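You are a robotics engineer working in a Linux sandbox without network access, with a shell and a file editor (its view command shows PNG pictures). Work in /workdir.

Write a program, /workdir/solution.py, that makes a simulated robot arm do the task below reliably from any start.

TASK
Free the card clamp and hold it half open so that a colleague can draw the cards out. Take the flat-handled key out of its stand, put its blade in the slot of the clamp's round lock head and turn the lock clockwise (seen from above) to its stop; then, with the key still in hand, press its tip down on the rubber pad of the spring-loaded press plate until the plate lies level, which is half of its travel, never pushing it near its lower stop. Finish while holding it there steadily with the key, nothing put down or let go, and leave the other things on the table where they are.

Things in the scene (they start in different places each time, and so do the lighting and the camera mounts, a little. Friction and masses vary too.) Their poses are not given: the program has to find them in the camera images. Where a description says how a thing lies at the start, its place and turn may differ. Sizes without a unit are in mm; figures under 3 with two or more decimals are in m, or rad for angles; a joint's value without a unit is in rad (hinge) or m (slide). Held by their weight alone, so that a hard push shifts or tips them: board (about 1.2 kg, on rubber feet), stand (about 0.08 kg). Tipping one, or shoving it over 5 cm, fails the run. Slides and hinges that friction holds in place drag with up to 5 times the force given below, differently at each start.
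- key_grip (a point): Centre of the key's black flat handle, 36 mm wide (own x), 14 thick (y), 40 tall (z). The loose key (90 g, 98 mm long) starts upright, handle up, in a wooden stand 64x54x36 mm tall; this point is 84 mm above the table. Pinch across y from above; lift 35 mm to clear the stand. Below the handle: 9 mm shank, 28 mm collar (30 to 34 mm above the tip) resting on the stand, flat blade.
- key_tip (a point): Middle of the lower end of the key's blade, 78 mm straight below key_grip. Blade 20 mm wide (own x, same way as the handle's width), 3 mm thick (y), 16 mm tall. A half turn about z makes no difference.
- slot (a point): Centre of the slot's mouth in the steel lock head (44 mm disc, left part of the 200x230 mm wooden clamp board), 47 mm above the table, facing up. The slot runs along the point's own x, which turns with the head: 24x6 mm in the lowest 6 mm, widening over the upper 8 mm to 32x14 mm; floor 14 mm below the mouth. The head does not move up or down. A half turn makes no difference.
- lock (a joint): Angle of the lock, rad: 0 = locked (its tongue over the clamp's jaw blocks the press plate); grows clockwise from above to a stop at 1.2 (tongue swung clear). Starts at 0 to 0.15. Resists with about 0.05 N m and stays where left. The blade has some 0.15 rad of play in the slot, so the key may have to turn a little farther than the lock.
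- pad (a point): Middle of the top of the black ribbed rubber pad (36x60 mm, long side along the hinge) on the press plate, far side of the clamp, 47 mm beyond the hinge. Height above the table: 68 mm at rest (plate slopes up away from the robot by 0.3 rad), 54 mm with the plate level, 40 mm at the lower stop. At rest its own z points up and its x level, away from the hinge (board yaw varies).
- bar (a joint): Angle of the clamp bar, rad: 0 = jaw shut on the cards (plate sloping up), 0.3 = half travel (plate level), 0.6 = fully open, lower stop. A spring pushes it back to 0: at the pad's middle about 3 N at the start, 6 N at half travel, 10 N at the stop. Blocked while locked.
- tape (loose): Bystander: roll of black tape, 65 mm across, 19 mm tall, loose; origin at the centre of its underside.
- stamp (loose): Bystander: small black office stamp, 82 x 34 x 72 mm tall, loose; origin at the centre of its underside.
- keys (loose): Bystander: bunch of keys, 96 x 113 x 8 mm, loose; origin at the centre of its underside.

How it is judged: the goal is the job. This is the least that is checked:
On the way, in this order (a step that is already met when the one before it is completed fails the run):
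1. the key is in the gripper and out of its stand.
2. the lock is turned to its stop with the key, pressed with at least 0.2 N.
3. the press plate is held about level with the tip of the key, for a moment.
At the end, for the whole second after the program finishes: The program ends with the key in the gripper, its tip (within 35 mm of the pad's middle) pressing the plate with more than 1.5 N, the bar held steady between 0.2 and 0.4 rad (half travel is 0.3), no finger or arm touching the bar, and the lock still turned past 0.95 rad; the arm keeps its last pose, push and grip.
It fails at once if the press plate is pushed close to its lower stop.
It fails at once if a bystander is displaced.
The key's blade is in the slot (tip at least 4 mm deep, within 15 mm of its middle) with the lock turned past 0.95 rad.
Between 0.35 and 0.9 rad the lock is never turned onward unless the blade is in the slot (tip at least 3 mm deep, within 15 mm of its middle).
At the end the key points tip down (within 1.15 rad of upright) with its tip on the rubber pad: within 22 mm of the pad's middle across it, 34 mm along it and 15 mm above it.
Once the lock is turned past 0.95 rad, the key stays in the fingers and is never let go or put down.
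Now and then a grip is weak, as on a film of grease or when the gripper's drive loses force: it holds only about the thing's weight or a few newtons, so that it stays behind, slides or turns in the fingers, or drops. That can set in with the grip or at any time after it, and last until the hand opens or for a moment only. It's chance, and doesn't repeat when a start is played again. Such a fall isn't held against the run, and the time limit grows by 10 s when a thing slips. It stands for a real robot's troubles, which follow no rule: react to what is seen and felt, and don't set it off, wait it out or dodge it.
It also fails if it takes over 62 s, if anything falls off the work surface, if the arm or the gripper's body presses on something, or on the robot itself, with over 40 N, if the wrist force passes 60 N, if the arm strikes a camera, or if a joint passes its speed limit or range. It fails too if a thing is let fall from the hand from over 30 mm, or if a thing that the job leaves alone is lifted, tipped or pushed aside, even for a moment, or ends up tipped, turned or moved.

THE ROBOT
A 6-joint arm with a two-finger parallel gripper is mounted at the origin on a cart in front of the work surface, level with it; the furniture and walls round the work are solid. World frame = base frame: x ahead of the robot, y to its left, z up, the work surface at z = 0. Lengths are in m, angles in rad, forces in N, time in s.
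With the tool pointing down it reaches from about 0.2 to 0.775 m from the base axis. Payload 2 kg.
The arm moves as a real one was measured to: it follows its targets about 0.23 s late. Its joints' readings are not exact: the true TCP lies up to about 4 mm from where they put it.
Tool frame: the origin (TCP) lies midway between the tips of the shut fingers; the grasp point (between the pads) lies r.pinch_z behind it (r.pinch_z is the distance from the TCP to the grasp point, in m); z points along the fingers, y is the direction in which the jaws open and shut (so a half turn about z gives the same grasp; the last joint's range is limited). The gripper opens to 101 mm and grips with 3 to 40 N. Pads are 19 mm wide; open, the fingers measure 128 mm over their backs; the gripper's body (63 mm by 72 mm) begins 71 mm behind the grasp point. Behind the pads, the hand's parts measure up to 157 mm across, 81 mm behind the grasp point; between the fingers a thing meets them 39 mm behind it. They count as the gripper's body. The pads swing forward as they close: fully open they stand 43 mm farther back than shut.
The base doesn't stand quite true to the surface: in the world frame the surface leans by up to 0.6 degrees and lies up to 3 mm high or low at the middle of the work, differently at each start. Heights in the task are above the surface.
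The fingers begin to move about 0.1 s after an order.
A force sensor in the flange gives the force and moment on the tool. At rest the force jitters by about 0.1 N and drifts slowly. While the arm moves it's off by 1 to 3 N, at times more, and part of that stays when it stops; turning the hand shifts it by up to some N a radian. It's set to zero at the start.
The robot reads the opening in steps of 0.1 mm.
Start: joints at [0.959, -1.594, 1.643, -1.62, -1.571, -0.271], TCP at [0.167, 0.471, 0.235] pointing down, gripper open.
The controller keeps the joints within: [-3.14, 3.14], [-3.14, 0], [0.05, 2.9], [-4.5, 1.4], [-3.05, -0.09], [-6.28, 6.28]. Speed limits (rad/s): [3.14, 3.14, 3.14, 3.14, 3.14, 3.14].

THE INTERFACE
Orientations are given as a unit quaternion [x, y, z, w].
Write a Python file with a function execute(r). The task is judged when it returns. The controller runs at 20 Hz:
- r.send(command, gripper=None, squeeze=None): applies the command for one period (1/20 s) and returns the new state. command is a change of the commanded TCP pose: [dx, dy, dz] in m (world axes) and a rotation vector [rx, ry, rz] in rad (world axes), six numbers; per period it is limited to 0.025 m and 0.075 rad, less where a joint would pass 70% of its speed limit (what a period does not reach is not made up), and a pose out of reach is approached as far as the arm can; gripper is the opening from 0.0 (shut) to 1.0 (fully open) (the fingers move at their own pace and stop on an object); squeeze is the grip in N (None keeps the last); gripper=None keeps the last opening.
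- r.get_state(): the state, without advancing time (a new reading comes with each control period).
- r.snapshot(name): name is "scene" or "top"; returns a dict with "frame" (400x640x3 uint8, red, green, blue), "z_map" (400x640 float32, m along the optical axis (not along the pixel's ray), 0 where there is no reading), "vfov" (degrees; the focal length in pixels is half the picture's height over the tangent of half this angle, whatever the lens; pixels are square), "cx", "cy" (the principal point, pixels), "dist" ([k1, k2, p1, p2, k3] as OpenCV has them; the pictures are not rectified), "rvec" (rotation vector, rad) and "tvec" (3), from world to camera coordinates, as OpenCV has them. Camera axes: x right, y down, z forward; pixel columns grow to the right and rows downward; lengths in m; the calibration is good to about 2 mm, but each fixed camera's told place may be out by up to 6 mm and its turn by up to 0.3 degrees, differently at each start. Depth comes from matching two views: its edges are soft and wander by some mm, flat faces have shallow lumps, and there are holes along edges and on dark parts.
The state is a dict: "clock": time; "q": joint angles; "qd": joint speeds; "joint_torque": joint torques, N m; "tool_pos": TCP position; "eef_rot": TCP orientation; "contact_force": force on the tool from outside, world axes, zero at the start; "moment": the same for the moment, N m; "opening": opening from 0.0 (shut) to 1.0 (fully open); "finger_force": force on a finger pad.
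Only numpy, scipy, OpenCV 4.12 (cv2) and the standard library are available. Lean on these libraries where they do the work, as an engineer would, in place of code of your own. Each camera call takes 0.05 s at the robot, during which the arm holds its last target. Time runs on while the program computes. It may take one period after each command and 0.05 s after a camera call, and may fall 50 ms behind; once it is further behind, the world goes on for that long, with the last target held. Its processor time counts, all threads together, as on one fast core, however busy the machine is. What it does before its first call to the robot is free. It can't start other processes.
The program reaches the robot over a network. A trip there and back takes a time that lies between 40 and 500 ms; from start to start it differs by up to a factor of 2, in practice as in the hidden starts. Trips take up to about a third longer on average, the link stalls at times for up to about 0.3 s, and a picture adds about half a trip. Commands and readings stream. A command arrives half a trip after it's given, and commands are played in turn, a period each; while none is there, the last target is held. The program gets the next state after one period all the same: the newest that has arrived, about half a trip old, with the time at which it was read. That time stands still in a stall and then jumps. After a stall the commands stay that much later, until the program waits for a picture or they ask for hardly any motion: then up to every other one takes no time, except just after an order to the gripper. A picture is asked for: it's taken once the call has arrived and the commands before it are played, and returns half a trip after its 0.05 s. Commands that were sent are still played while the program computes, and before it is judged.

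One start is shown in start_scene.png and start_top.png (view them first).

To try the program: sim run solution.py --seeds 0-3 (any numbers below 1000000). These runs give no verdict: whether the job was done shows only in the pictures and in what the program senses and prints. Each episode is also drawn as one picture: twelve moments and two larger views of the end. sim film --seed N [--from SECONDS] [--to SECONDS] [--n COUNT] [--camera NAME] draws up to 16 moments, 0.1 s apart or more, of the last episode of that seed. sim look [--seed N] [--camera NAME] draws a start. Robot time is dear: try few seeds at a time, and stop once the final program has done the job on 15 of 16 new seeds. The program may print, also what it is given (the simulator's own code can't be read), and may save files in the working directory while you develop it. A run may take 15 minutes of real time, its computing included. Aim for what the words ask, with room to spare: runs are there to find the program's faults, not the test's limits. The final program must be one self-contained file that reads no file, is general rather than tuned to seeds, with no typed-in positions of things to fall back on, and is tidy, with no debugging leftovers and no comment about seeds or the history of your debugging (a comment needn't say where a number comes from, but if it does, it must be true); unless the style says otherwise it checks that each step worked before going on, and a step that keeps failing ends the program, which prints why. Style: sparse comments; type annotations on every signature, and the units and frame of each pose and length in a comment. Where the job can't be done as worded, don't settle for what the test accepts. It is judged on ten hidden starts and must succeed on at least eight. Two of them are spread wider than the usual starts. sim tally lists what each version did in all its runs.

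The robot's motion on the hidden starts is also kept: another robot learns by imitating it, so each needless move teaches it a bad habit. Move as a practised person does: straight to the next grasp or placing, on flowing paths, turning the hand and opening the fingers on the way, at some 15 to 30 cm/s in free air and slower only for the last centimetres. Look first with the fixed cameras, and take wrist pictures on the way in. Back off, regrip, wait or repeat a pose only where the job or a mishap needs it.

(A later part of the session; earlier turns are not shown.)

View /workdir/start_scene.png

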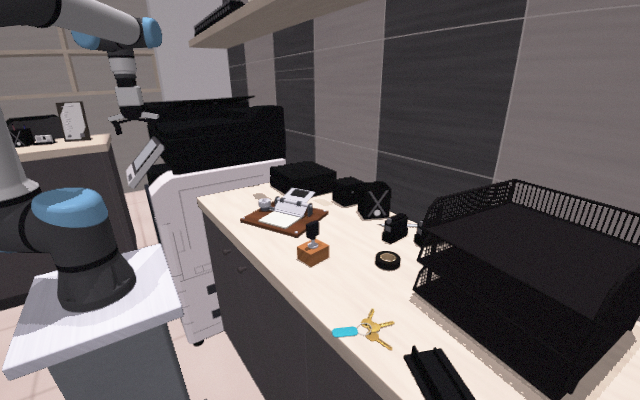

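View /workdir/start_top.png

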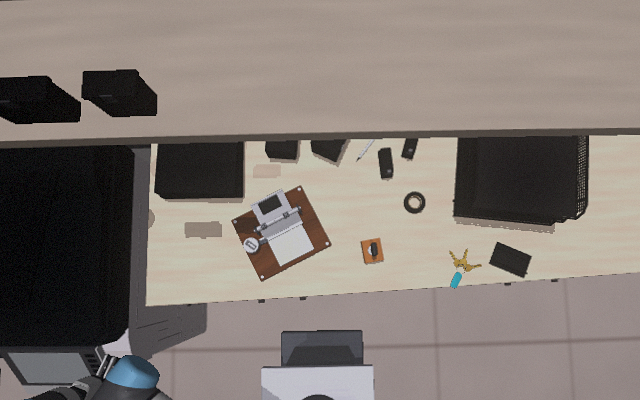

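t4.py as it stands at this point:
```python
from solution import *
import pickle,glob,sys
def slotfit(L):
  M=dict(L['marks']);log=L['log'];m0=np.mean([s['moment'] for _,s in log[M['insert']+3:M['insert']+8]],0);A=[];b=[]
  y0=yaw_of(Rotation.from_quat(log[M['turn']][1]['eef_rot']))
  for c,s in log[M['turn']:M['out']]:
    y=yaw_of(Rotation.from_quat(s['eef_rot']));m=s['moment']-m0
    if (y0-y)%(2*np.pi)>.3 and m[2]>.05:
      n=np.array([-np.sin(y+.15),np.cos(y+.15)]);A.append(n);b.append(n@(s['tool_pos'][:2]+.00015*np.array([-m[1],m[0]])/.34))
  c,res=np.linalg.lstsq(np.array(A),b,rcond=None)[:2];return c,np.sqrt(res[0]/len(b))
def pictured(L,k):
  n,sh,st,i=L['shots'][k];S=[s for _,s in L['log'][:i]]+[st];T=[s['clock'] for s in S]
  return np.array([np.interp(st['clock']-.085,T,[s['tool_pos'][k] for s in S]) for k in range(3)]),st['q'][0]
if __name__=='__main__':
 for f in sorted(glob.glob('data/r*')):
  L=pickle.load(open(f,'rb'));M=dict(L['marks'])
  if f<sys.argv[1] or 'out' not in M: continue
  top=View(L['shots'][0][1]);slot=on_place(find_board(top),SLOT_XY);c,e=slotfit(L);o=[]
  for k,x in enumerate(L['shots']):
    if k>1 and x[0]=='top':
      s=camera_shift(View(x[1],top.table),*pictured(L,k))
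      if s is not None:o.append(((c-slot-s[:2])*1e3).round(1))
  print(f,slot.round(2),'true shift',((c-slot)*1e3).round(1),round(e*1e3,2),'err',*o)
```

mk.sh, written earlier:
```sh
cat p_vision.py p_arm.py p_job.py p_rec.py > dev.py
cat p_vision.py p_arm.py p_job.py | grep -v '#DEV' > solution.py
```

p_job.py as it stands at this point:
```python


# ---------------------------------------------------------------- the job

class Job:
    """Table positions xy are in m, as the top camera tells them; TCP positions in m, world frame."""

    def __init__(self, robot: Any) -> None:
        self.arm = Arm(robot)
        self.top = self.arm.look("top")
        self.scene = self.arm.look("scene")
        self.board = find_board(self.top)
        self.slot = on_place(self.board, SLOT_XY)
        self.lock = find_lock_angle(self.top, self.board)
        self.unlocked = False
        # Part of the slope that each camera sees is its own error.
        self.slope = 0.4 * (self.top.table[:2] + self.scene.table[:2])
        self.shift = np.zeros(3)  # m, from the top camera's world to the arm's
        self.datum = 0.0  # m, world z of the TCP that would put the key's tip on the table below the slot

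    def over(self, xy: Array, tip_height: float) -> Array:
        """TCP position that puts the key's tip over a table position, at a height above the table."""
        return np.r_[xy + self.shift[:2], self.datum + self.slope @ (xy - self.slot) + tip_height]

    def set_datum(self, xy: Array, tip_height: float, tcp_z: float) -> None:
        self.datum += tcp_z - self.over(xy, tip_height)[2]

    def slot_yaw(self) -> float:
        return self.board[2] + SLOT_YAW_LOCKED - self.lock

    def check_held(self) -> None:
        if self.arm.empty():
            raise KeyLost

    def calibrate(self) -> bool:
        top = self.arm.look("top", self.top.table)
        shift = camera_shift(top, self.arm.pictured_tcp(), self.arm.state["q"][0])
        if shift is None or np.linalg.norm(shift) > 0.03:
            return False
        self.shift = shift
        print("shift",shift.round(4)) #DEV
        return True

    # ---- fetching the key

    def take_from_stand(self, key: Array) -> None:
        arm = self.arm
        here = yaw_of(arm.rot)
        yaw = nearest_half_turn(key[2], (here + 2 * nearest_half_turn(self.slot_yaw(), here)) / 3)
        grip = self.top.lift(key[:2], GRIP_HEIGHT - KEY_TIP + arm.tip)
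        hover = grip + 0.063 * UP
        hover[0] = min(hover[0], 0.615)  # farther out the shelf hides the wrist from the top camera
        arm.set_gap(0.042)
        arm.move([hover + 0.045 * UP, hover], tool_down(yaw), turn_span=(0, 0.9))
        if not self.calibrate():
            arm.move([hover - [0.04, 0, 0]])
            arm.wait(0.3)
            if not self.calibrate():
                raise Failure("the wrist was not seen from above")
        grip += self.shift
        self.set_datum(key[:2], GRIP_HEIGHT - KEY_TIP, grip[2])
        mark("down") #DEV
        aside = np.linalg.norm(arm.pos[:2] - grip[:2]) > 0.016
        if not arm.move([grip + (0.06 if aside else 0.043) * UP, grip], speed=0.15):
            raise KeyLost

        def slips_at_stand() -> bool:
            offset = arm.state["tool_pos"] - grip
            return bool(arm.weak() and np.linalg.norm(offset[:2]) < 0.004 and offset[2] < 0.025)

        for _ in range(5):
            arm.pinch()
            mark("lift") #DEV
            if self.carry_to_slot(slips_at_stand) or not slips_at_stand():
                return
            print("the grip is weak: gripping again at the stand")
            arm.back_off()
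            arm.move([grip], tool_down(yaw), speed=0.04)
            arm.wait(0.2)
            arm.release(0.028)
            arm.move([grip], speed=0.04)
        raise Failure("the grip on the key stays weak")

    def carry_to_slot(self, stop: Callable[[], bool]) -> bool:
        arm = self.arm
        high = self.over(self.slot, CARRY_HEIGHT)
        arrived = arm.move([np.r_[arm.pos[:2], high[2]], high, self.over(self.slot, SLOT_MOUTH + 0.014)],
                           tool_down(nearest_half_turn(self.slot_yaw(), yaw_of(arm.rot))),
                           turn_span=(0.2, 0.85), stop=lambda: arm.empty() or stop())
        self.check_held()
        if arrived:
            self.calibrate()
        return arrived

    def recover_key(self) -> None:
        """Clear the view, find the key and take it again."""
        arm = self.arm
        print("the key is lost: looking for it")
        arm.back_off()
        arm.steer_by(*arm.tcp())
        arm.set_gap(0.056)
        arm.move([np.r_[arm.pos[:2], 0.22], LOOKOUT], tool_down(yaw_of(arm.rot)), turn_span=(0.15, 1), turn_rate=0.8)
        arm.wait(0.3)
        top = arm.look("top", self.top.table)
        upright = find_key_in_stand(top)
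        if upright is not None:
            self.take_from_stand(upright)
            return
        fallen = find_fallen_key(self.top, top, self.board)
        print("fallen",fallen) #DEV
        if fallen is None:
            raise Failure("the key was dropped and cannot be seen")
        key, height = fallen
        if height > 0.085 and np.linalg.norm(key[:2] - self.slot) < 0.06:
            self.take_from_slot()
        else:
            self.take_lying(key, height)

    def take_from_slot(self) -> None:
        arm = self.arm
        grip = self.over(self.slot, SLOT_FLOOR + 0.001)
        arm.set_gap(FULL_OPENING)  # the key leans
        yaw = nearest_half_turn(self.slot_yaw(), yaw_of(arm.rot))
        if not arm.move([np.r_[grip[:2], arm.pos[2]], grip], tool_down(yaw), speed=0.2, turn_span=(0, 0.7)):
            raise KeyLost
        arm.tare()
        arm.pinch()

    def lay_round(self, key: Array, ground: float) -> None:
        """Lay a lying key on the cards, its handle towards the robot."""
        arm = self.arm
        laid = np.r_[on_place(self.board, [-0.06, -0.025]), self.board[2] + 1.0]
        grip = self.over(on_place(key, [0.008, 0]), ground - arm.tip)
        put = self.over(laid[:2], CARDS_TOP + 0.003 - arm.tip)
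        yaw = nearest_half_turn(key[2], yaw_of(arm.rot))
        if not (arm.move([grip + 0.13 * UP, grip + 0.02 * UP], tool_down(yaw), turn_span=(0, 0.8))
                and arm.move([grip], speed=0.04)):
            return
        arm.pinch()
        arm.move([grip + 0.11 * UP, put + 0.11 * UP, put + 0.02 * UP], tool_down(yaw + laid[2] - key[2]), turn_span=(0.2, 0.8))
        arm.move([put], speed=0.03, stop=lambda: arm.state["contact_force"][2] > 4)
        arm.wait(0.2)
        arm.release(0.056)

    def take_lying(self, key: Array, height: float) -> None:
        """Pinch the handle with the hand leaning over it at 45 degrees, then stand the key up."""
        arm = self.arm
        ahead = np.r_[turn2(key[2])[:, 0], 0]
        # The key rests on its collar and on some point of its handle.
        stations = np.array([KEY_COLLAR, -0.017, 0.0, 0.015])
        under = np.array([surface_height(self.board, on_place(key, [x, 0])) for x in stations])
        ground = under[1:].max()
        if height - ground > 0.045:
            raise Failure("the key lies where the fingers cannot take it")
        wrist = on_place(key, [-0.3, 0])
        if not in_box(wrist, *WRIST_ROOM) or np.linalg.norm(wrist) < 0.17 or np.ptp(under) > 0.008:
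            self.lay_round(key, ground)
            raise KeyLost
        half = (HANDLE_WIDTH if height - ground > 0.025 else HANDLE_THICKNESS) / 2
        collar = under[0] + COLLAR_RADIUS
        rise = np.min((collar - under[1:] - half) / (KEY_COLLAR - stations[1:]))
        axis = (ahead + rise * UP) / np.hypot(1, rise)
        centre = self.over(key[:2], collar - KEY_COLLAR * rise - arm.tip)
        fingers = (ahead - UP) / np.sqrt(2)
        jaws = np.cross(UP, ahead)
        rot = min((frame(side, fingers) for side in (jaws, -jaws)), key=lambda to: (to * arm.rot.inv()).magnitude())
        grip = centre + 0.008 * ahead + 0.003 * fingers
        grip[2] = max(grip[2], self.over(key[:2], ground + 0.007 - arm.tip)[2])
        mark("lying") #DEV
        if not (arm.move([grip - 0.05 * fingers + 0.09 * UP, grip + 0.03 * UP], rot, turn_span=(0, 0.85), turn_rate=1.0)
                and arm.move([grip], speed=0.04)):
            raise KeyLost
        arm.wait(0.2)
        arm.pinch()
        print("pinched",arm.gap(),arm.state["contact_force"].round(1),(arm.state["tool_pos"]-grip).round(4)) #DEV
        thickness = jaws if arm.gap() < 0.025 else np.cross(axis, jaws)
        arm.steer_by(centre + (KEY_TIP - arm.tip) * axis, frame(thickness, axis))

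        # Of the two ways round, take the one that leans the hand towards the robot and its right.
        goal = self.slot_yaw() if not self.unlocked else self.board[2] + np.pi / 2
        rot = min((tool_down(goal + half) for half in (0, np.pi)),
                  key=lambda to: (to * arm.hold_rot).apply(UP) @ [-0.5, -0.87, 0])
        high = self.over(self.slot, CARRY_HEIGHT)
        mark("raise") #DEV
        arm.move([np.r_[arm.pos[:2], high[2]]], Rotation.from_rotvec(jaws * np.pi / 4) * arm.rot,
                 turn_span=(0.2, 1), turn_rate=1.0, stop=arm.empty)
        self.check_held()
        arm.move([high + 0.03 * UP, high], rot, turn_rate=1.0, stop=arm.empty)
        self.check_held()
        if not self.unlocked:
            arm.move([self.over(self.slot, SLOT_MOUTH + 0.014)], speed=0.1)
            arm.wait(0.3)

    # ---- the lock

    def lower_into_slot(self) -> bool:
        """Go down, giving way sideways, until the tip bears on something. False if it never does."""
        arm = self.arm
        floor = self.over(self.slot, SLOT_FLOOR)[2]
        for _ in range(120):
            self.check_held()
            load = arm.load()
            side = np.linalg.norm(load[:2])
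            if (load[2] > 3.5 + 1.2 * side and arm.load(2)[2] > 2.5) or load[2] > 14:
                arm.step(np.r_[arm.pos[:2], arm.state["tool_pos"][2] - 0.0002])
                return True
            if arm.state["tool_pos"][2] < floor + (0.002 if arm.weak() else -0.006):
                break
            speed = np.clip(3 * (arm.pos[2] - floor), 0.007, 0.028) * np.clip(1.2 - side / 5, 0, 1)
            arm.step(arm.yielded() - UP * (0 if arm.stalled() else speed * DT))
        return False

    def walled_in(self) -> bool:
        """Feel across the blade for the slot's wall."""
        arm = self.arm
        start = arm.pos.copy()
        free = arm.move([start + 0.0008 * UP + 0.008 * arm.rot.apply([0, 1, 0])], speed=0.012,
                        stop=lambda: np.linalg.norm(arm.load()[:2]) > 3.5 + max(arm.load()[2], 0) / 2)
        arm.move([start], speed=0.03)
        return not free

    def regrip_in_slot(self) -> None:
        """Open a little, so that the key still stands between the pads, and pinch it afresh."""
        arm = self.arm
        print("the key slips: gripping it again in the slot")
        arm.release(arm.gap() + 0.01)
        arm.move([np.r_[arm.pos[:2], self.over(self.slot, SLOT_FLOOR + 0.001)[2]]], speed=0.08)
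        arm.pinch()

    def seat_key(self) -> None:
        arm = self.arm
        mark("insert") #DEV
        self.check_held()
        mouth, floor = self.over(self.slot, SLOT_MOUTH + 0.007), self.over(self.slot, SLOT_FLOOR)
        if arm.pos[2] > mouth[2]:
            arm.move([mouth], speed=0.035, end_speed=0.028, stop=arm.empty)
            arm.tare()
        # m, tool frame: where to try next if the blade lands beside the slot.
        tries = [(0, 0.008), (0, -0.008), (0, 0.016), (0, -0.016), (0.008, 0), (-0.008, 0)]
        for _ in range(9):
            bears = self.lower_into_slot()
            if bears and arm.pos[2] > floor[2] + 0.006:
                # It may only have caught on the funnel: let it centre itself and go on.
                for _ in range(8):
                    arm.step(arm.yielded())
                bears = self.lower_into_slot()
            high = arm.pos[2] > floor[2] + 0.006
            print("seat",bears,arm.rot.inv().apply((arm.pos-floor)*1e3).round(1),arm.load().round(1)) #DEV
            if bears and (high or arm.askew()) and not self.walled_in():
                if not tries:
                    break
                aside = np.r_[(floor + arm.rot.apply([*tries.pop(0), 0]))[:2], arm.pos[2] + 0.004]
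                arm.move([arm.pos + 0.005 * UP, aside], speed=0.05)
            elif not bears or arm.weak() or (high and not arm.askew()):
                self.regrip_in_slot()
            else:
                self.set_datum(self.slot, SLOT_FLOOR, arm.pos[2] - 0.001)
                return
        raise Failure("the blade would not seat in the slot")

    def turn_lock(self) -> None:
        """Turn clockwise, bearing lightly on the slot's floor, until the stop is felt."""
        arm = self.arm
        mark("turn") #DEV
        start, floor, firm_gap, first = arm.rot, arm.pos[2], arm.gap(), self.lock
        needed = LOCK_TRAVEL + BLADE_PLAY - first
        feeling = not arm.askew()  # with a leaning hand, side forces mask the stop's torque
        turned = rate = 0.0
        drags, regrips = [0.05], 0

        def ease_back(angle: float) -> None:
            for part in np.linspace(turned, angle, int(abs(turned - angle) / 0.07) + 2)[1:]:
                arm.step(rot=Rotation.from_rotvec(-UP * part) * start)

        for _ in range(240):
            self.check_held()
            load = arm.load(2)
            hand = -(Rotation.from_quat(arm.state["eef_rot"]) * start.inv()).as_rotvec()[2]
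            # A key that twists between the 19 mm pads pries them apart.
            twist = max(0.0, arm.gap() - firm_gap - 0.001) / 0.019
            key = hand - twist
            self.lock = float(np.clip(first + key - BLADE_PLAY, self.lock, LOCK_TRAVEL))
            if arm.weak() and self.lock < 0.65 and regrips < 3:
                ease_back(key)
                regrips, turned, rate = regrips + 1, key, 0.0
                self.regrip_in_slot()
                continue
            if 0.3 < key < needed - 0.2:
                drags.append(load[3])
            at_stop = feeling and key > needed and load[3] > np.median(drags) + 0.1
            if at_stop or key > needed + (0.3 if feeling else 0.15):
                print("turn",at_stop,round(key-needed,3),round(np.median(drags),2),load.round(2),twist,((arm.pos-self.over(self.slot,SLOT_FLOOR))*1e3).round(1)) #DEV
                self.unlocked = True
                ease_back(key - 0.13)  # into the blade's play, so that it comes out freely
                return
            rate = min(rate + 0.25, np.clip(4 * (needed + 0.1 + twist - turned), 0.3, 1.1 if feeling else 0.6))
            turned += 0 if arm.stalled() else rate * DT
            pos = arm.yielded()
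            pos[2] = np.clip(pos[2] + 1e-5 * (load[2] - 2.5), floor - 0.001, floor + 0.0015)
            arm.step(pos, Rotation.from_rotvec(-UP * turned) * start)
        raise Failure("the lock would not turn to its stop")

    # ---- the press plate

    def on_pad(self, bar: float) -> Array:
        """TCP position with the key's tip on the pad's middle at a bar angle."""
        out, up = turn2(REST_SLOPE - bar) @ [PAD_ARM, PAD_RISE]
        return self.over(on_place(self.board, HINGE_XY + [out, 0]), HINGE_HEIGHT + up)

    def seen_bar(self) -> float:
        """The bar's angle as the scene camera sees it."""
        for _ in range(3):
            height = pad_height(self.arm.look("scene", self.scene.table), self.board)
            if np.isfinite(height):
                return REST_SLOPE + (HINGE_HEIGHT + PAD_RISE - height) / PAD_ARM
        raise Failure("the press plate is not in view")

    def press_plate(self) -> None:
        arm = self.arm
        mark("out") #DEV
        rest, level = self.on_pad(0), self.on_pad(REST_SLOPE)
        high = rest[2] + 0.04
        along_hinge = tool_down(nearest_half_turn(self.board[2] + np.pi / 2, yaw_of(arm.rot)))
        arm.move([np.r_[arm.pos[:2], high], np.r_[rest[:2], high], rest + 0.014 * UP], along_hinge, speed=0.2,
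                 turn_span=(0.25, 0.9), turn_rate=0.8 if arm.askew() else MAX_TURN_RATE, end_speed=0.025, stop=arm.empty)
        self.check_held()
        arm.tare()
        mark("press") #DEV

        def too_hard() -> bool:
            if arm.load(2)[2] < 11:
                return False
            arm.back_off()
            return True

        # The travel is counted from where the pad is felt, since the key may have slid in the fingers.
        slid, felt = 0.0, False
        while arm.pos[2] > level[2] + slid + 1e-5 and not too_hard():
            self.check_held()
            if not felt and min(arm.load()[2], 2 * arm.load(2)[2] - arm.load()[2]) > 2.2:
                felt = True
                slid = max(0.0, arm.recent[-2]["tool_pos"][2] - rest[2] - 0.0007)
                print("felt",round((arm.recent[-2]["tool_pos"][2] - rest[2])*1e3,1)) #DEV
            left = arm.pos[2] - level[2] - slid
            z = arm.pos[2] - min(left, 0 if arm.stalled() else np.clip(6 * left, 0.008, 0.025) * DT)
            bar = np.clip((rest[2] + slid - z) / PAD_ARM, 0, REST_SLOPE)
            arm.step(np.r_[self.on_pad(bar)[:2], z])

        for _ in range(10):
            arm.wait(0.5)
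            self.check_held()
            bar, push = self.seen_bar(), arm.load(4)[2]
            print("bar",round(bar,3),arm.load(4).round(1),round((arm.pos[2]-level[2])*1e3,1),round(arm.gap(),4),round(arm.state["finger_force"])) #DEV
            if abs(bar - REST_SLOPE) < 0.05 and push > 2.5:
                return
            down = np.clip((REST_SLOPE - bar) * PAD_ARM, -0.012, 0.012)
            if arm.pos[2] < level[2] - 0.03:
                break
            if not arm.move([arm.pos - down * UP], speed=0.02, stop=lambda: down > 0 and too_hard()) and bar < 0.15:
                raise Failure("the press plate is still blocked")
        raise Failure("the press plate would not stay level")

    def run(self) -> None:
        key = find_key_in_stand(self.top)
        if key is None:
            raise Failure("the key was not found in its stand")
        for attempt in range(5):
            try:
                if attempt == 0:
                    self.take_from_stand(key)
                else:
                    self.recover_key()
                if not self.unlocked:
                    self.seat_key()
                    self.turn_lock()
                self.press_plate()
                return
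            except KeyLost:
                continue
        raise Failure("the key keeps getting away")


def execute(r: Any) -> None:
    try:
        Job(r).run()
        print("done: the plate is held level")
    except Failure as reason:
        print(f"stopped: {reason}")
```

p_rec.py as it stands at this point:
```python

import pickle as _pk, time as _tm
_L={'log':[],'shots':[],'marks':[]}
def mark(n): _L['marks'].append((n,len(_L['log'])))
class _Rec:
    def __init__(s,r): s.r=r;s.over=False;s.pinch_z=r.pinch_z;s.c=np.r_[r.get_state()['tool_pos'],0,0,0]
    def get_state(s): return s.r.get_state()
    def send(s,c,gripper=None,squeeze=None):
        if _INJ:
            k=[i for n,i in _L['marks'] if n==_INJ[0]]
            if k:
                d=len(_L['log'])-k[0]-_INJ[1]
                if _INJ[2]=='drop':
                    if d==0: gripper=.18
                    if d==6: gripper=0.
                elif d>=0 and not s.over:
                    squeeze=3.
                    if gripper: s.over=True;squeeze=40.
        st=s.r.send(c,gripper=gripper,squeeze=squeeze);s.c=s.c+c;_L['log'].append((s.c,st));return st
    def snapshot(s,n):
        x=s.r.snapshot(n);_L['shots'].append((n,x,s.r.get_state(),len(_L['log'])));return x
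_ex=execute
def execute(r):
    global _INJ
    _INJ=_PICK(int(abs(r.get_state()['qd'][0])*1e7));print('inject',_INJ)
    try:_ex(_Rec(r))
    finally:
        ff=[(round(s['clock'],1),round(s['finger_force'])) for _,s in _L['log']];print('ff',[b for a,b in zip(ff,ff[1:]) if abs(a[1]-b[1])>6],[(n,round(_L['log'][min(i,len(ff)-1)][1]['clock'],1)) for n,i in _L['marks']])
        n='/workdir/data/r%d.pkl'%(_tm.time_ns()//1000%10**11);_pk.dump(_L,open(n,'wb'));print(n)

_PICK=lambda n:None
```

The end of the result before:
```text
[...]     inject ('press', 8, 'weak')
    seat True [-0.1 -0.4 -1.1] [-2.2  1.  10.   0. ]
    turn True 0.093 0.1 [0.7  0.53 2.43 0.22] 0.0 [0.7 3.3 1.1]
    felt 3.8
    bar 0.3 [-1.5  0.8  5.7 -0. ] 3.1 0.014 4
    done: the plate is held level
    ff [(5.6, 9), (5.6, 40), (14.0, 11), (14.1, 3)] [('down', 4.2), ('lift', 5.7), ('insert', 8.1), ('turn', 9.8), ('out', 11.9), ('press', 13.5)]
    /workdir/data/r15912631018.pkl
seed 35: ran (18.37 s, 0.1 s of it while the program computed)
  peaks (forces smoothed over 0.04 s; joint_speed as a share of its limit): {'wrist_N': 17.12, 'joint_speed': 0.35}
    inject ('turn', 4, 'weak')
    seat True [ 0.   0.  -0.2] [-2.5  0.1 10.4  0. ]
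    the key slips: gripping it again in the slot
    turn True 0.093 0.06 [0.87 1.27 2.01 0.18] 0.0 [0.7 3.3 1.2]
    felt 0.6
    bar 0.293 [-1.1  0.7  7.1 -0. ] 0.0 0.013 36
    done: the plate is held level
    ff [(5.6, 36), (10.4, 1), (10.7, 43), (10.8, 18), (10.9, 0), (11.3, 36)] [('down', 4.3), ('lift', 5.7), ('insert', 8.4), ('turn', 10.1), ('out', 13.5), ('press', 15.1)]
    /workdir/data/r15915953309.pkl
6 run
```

```bash
cd /workdir; python3 - <<'E'
def rep(s,a,b):
    assert s.count(a)==1,(s.count(a),a);return s.replace(a,b)
s=open('p_job.py').read()
s=rep(s,'''        if height - ground > 0.045:
            raise Failure("the key lies where the fingers cannot take it")
        wrist = on_place(key, [-0.3, 0])
        if not in_box(wrist, *WRIST_ROOM) or np.linalg.norm(wrist) < 0.17 or np.ptp(under) > 0.008:
            self.lay_round(key, ground)
            raise KeyLost
''','''        if height > 0.09:
            raise Failure("the key lies where the fingers cannot take it")
        wrist = on_place(key, [-0.3, 0])
        cramped = not in_box(wrist, *WRIST_ROOM) or np.linalg.norm(wrist) < 0.17
        on_clamp = in_box(from_place(self.board, key[:2]), -0.015, *BOARD_BOX[1:])
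        if cramped or on_clamp or np.ptp(under) > 0.008 or height - ground > 0.042:
            self.lay_round(key, max(ground, height - 0.017))
            raise KeyLost
''')
s=rep(s,"grip + 0.13 * UP, grip + 0.02 * UP]","grip + 0.13 * UP, grip + 0.05 * UP]")
s=rep(s,"grip + 0.09 * UP","") if False else s
s=rep(s,"[grip - 0.05 * fingers + 0.09 * UP, grip + 0.03 * UP]","[grip - 0.05 * fingers + 0.09 * UP, grip + 0.05 * UP]")
s=s.replace("and arm.move([grip], speed=0.04)):","and arm.move([grip], speed=0.03)):")
s=rep(s,'''            arm.move([self.over(self.slot, SLOT_MOUTH + 0.014)], speed=0.1)
            arm.wait(0.3)
''','''            arm.move([self.over(self.slot, SLOT_MOUTH + 0.018)], speed=0.1)
            arm.wait(0.4)
            arm.tare()
''')
s=rep(s,"if arm.pos[2] > mouth[2]:","if arm.pos[2] > mouth[2] and not arm.askew():")
s=rep(s,"            speed = np.clip(3 * (arm.pos[2] - floor), 0.007, 0.028) * np","            speed = np.clip(3 * (arm.pos[2] - floor), 0.007, 0.014 if arm.askew() else 0.028)\n            speed *= np")
s=rep(s,'''        free = arm.move([start + 0.0008 * UP + 0.008 * arm.rot.apply([0, 1, 0])], speed=0.012,
                        stop=lambda: np.linalg.norm(arm.load()[:2]) > 3.5 + max(arm.load()[2], 0) / 2)
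        arm.move([start], speed=0.03)
''','''        across = arm.rot.apply([0, 1, 0])
        arm.step(start + 0.002 * UP)
        arm.wait(0.4)
        free = arm.move([arm.pos + 0.009 * across], speed=0.012, stop=lambda: arm.load(3)[:3] @ across < -1.8)
        arm.move([start + 0.002 * UP, start], speed=0.03)
''')
s=rep(s,'"the key is lost: looking for it"','"the key is not in hand: looking for it"')
open('p_job.py','w').write(s)
s=open('p_rec.py').read()
s=rep(s,"                elif d>=0","""                elif _INJ[2]=='stay':
                    if d==0: gripper=.16
                    if d==14: gripper=0.
                    s.fake=0<=d<24
                elif d>=0""").replace("s.over=False;","s.over=s.fake=False;")
s=rep(s,";s.c=s.c+c;",";st=dict(st,finger_force=36.) if s.fake else st;s.c=s.c+c;")
open('p_rec.py','w').write(s)
E
sh mk.sh; python3 t4.py data/r151 2>&1 | cut -c6- ; (cat dev.py; echo "_PICK=lambda n:[('lift',0,'stay'),('out',0,'stay'),('out',12,'drop'),('lift',24,'drop')][n%4]") > inj.py; sim run inj.py --seeds 22-29 | grep -vE "drawn|shift|printed"
```

```text
r15180650001.pkl [0.5  0.18] true shift [3.7 3.6] 0.02 err [ 3.  -0.1] [1.6 2. ]
r15180800464.pkl [0.56 0.1 ] true shift [1.8 0.8] 0.06 err [ 0.7 -1.2] [-0.8  0.2]
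r15181638349.pkl [0.54 0.2 ] true shift [3.3 4.8] 0.07 err [ 1.9 -0.1] [3.  2.4]
r15183436725.pkl [0.51 0.04] true shift [-4. -1.] 0.05 err [ 0.2 -0.8] [1.1 0.5]
r15198349093.pkl [0.58 0.06] true shift [12.  3.] 0.13 err [4.9 0.7] [3.7 1.2]
r15198487953.pkl [0.59 0.04] true shift [ 3.2 -2.5] 0.04 err [ 1.  -0.7] [ 0.5 -1.1]
r15198686029.pkl [0.54 0.13] true shift [ 3.1 -0.5] 0.05 err [ 1.3 -2.7] [ 2.2 -1.1]
r15203970995.pkl [0.61 0.07] true shift [ 0.1 -0.1] 0.04 err [ 1.2 -0.2] [0.3 0.1]
r15215832345.pkl [0.51 0.11] true shift [ 6.1 -4. ] 0.04 err [2.7 1.9] [2.  1.4]
r15217151478.pkl [0.61 0.09] true shift [ 5.5 -1.7] 0.06 err [ 5.  -2.5] [ 3.8 -0.6]
r15217997046.pkl [0.49 0.11] true shift [7.1 7.1] 0.05 err [1.6 2.9] [1.7 2.6]
r15227545350.pkl [0.54 0.18] true shift [ 8.7 -2.5] 0.06 err [ 2.8 -2.9] [ 3.3 -0.5]
r15612134395.pkl [0.59 0.1 ] true shift [2.6 3.4] 0.03 err [ 0.6 -1.4] [5.6 0.4]
r15615594302.pkl [0.6  0.06] true shift [-1.6 -6.9] 0.28 err [ 0.9 -5. ] [ 3.4 -3.9]
back (most recent call last):
e "/workdir/t4.py", line 18, in <module>
op=View(L['shots'][0][1]);slot=on_place(find_board(top),SLOT_XY);c,e=slotfit(L);o=[]
                                                                     ~~~~~~~^^^
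e "/workdir/t4.py", line 10, in slotfit
,res=np.linalg.lstsq(np.array(A),b,rcond=None)[:2];return c,np.sqrt(res[0]/len(b))
     ~~~~~~~~~~~~~~~^^^^^^^^^^^^^^^^^^^^^^^^^^
assert_2d(a, b)
~~~~~~~~~^^^^^^
aise LinAlgError('%d-dimensional array given. Array must be '
       'two-dimensional' % a.ndim)
.linalg.LinAlgError: 1-dimensional array given. Array must be two-dimensional
seed 22: ran (19.11 s, 0.14 s of it while the program computed)
  peaks (forces smoothed over 0.04 s; joint_speed as a share of its limit): {'wrist_N': 21.0, 'joint_speed': 0.38}
    inject ('lift', 24, 'drop')
    the grip is weak: gripping again at the stand
    the grip is weak: gripping again at the stand
    seat True [-0.  -0.1  0.5] [-3.3 -0.2 11.9  0. ]
    turn True 0.113 0.23 [-0.26  0.24  2.61  0.38] 0.0 [0.1 0.3 1.3]
    felt 1.3
    bar 0.31 [-1.8  0.3  6.3  0. ] 0.6 0.013 40
    done: the plate is held level
    ff [(5.2, 37), (5.5, 8), (6.5, 15), (6.6, 39), (6.7, 1), (7.0, 35), (7.3, 0), (7.8, 16), (7.8, 39)] [('down', 4.0), ('lift', 5.3), ('lift', 6.7), ('lift', 7.9), ('insert', 10.3), ('turn', 12.2), ('out', 14.3), ('press', 15.9)]
    /workdir/data/r15994992981.pkl
seed 23: ran (16.33 s, 0.18 s of it while the program computed)
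  peaks (forces smoothed over 0.04 s; joint_speed as a share of its limit): {'wrist_N': 14.81, 'joint_speed': 0.35}
    inject ('out', 0, 'stay')
    seat True [-0.1 -0.   0.8] [-2.9  0.2 10.8 -0. ]
    turn True 0.145 0.17 [-0.41 -0.44  3.28  0.33] 0.0 [0.8 1.9 1.1]
    the key is not in hand: looking for it
    fallen None
    stopped: the key was dropped and cannot be seen
    ff [(5.1, 7), (5.1, 37), (12.6, 0)] [('down', 3.8), ('lift', 5.2), ('insert', 7.3), ('turn', 9.2), ('out', 11.4)]
    /workdir/data/r15988793105.pkl
seed 24: ran (23.87 s, 0.12 s of it while the program computed)
  peaks (forces smoothed over 0.04 s; joint_speed as a share of its limit): {'wrist_N': 15.65, 'joint_speed': 0.35}
    inject ('lift', 0, 'stay')
    the key is not in hand: looking for it
    seat True [-0.   0.  -0.9] [-2.4 -0.6 10.1 -0. ]
    turn True 0.144 0.23 [0.73 0.12 3.56 0.39] 0.0 [1.6 1.7 1. ]
    felt 0.4
    bar 0.322 [-0.9  0.8  6.7 -0. ] 0.0 0.013 36
    done: the plate is held level
    ff [(4.9, 35), (6.2, 0), (12.5, 35)] [('down', 3.7), ('lift', 5.0), ('down', 11.2), ('lift', 12.6), ('insert', 15.1), ('turn', 16.7), ('out', 19.1), ('press', 20.6)]
    /workdir/data/r15997917487.pkl
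seed 25: ran (24.49 s, 0.11 s of it while the program computed)
  peaks (forces smoothed over 0.04 s; joint_speed as a share of its limit): {'wrist_N': 15.12, 'joint_speed': 0.37}
    inject ('out', 0, 'stay')
    seat True [-0.  0. -0.] [-1.9  0.4 10.2  0. ]
    turn True 0.134 0.25 [1.22 0.6  2.76 0.38] 0.0 [2.1 4.1 1.1]
    the key is not in hand: looking for it
    fallen (array([ 0.59816694,  0.05136146, -2.6699296 ]), 0.10553105382136534)
    felt 0.8
    bar 0.297 [-1.3  0.6  6.4 -0. ] 0.1 0.013 36
    done: the plate is held level
    ff [(5.3, 35), (12.8, 0), (19.3, 15), (19.3, 35)] [('down', 4.0), ('lift', 5.5), ('insert', 7.6), ('turn', 9.4), ('out', 11.6), ('out', 19.4), ('press', 21.2)]
    /workdir/data/r15999584279.pkl
seed 26: ran (17.18 s, 0.17 s of it while the program computed)
  peaks (forces smoothed over 0.04 s; joint_speed as a share of its limit): {'wrist_N': 14.66, 'joint_speed': 0.35}
    inject ('out', 0, 'stay')
    seat True [ 0.  -0.   1.7] [-2.3 -0.5 10.1 -0. ]
    turn True 0.096 0.12 [0.67 0.81 2.44 0.25] 0.0 [0.5 2.6 1. ]
    the key is not in hand: looking for it
    fallen None
    stopped: the key was dropped and cannot be seen
    ff [(5.4, 37), (13.9, 0)] [('down', 4.1), ('lift', 5.5), ('insert', 8.6), ('turn', 10.6), ('out', 12.7)]
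    /workdir/data/r16014035184.pkl
seed 27: ran (24.14 s, 0.21 s of it while the program computed)
  peaks (forces smoothed over 0.04 s; joint_speed as a share of its limit): {'wrist_N': 14.21, 'joint_speed': 0.35}
    inject ('lift', 0, 'stay')
    the key is not in hand: looking for it
    seat True [-0.1 -0.3 -1.1] [-2.1  1.   9.6 -0. ]
    turn True 0.12 0.15 [0.54 0.33 3.46 0.3 ] 0.0 [1.6 3.4 1. ]
    felt 0.2
    bar 0.294 [-0.6  1.   6.9  0. ] 0.0 0.013 36
    done: the plate is held level
    ff [(5.2, 35), (6.5, 0), (13.4, 35)] [('down', 3.9), ('lift', 5.3), ('down', 12.1), ('lift', 13.5), ('insert', 15.6), ('turn', 17.2), ('out', 19.3), ('press', 20.9)]
    /workdir/data/r16025982082.pkl
seed 28: ran (24.91 s, 0.17 s of it while the program computed)
  peaks (forces smoothed over 0.04 s; joint_speed as a share of its limit): {'wrist_N': 15.14, 'joint_speed': 0.35}
    inject ('lift', 0, 'stay')
    the key is not in hand: looking for it
    seat True [-0.1 -0.   0.5] [-2.5 -0.5 10.8 -0. ]
    turn True 0.131 0.24 [0.21 0.05 2.31 0.35] 0.0 [-0.5  1.2  1.1]
    felt 1.4
    bar 0.304 [-1.4  0.3  6.1  0. ] 0.7 0.013 36
    done: the plate is held level
    ff [(5.2, 35), (6.5, 0), (13.2, 35)] [('down', 3.9), ('lift', 5.3), ('down', 11.9), ('lift', 13.3), ('insert', 16.0), ('turn', 17.9), ('out', 20.2), ('press', 21.7)]
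    /workdir/data/r16033403532.pkl
seed 29: ran (28.47 s, 0.21 s of it while the program computed)
  peaks (forces smoothed over 0.04 s; joint_speed as a share of its limit): {'wrist_N': 13.28, 'joint_speed': 0.43}
    inject ('out', 12, 'drop')
    seat True [-0.8  0.5  0.1] [-2.  -0.1  8.8 -0. ]
    turn True 0.131 0.18 [1.38 1.36 2.45 0.28] 0.0 [1.1 3.1 1. ]
    the key is not in hand: looking for it
    fallen (array([ 0.48409616, -0.02110731,  1.83096834]), 0.034124305609154575)
    pinched 0.03445522817460318 [-5.2 -4.6  4.4] [ 0.0001 -0.      0.0003]
    felt -2.4
    bar 0.254 [-0.4  0.4  5.2  0.1] 0.0 0.0343 37
    done: the plate is held level
    ff [(5.3, 7), (5.3, 35), (12.6, 0), (19.9, 27), (19.9, 37)] [('down', 4.1), ('lift', 5.4), ('insert', 7.8), ('turn', 9.7), ('out', 11.9), ('lying', 15.6), ('raise', 20.0), ('out', 24.2), ('press', 25.2)]
    /workdir/data/r16041372174.pkl
8 run
```

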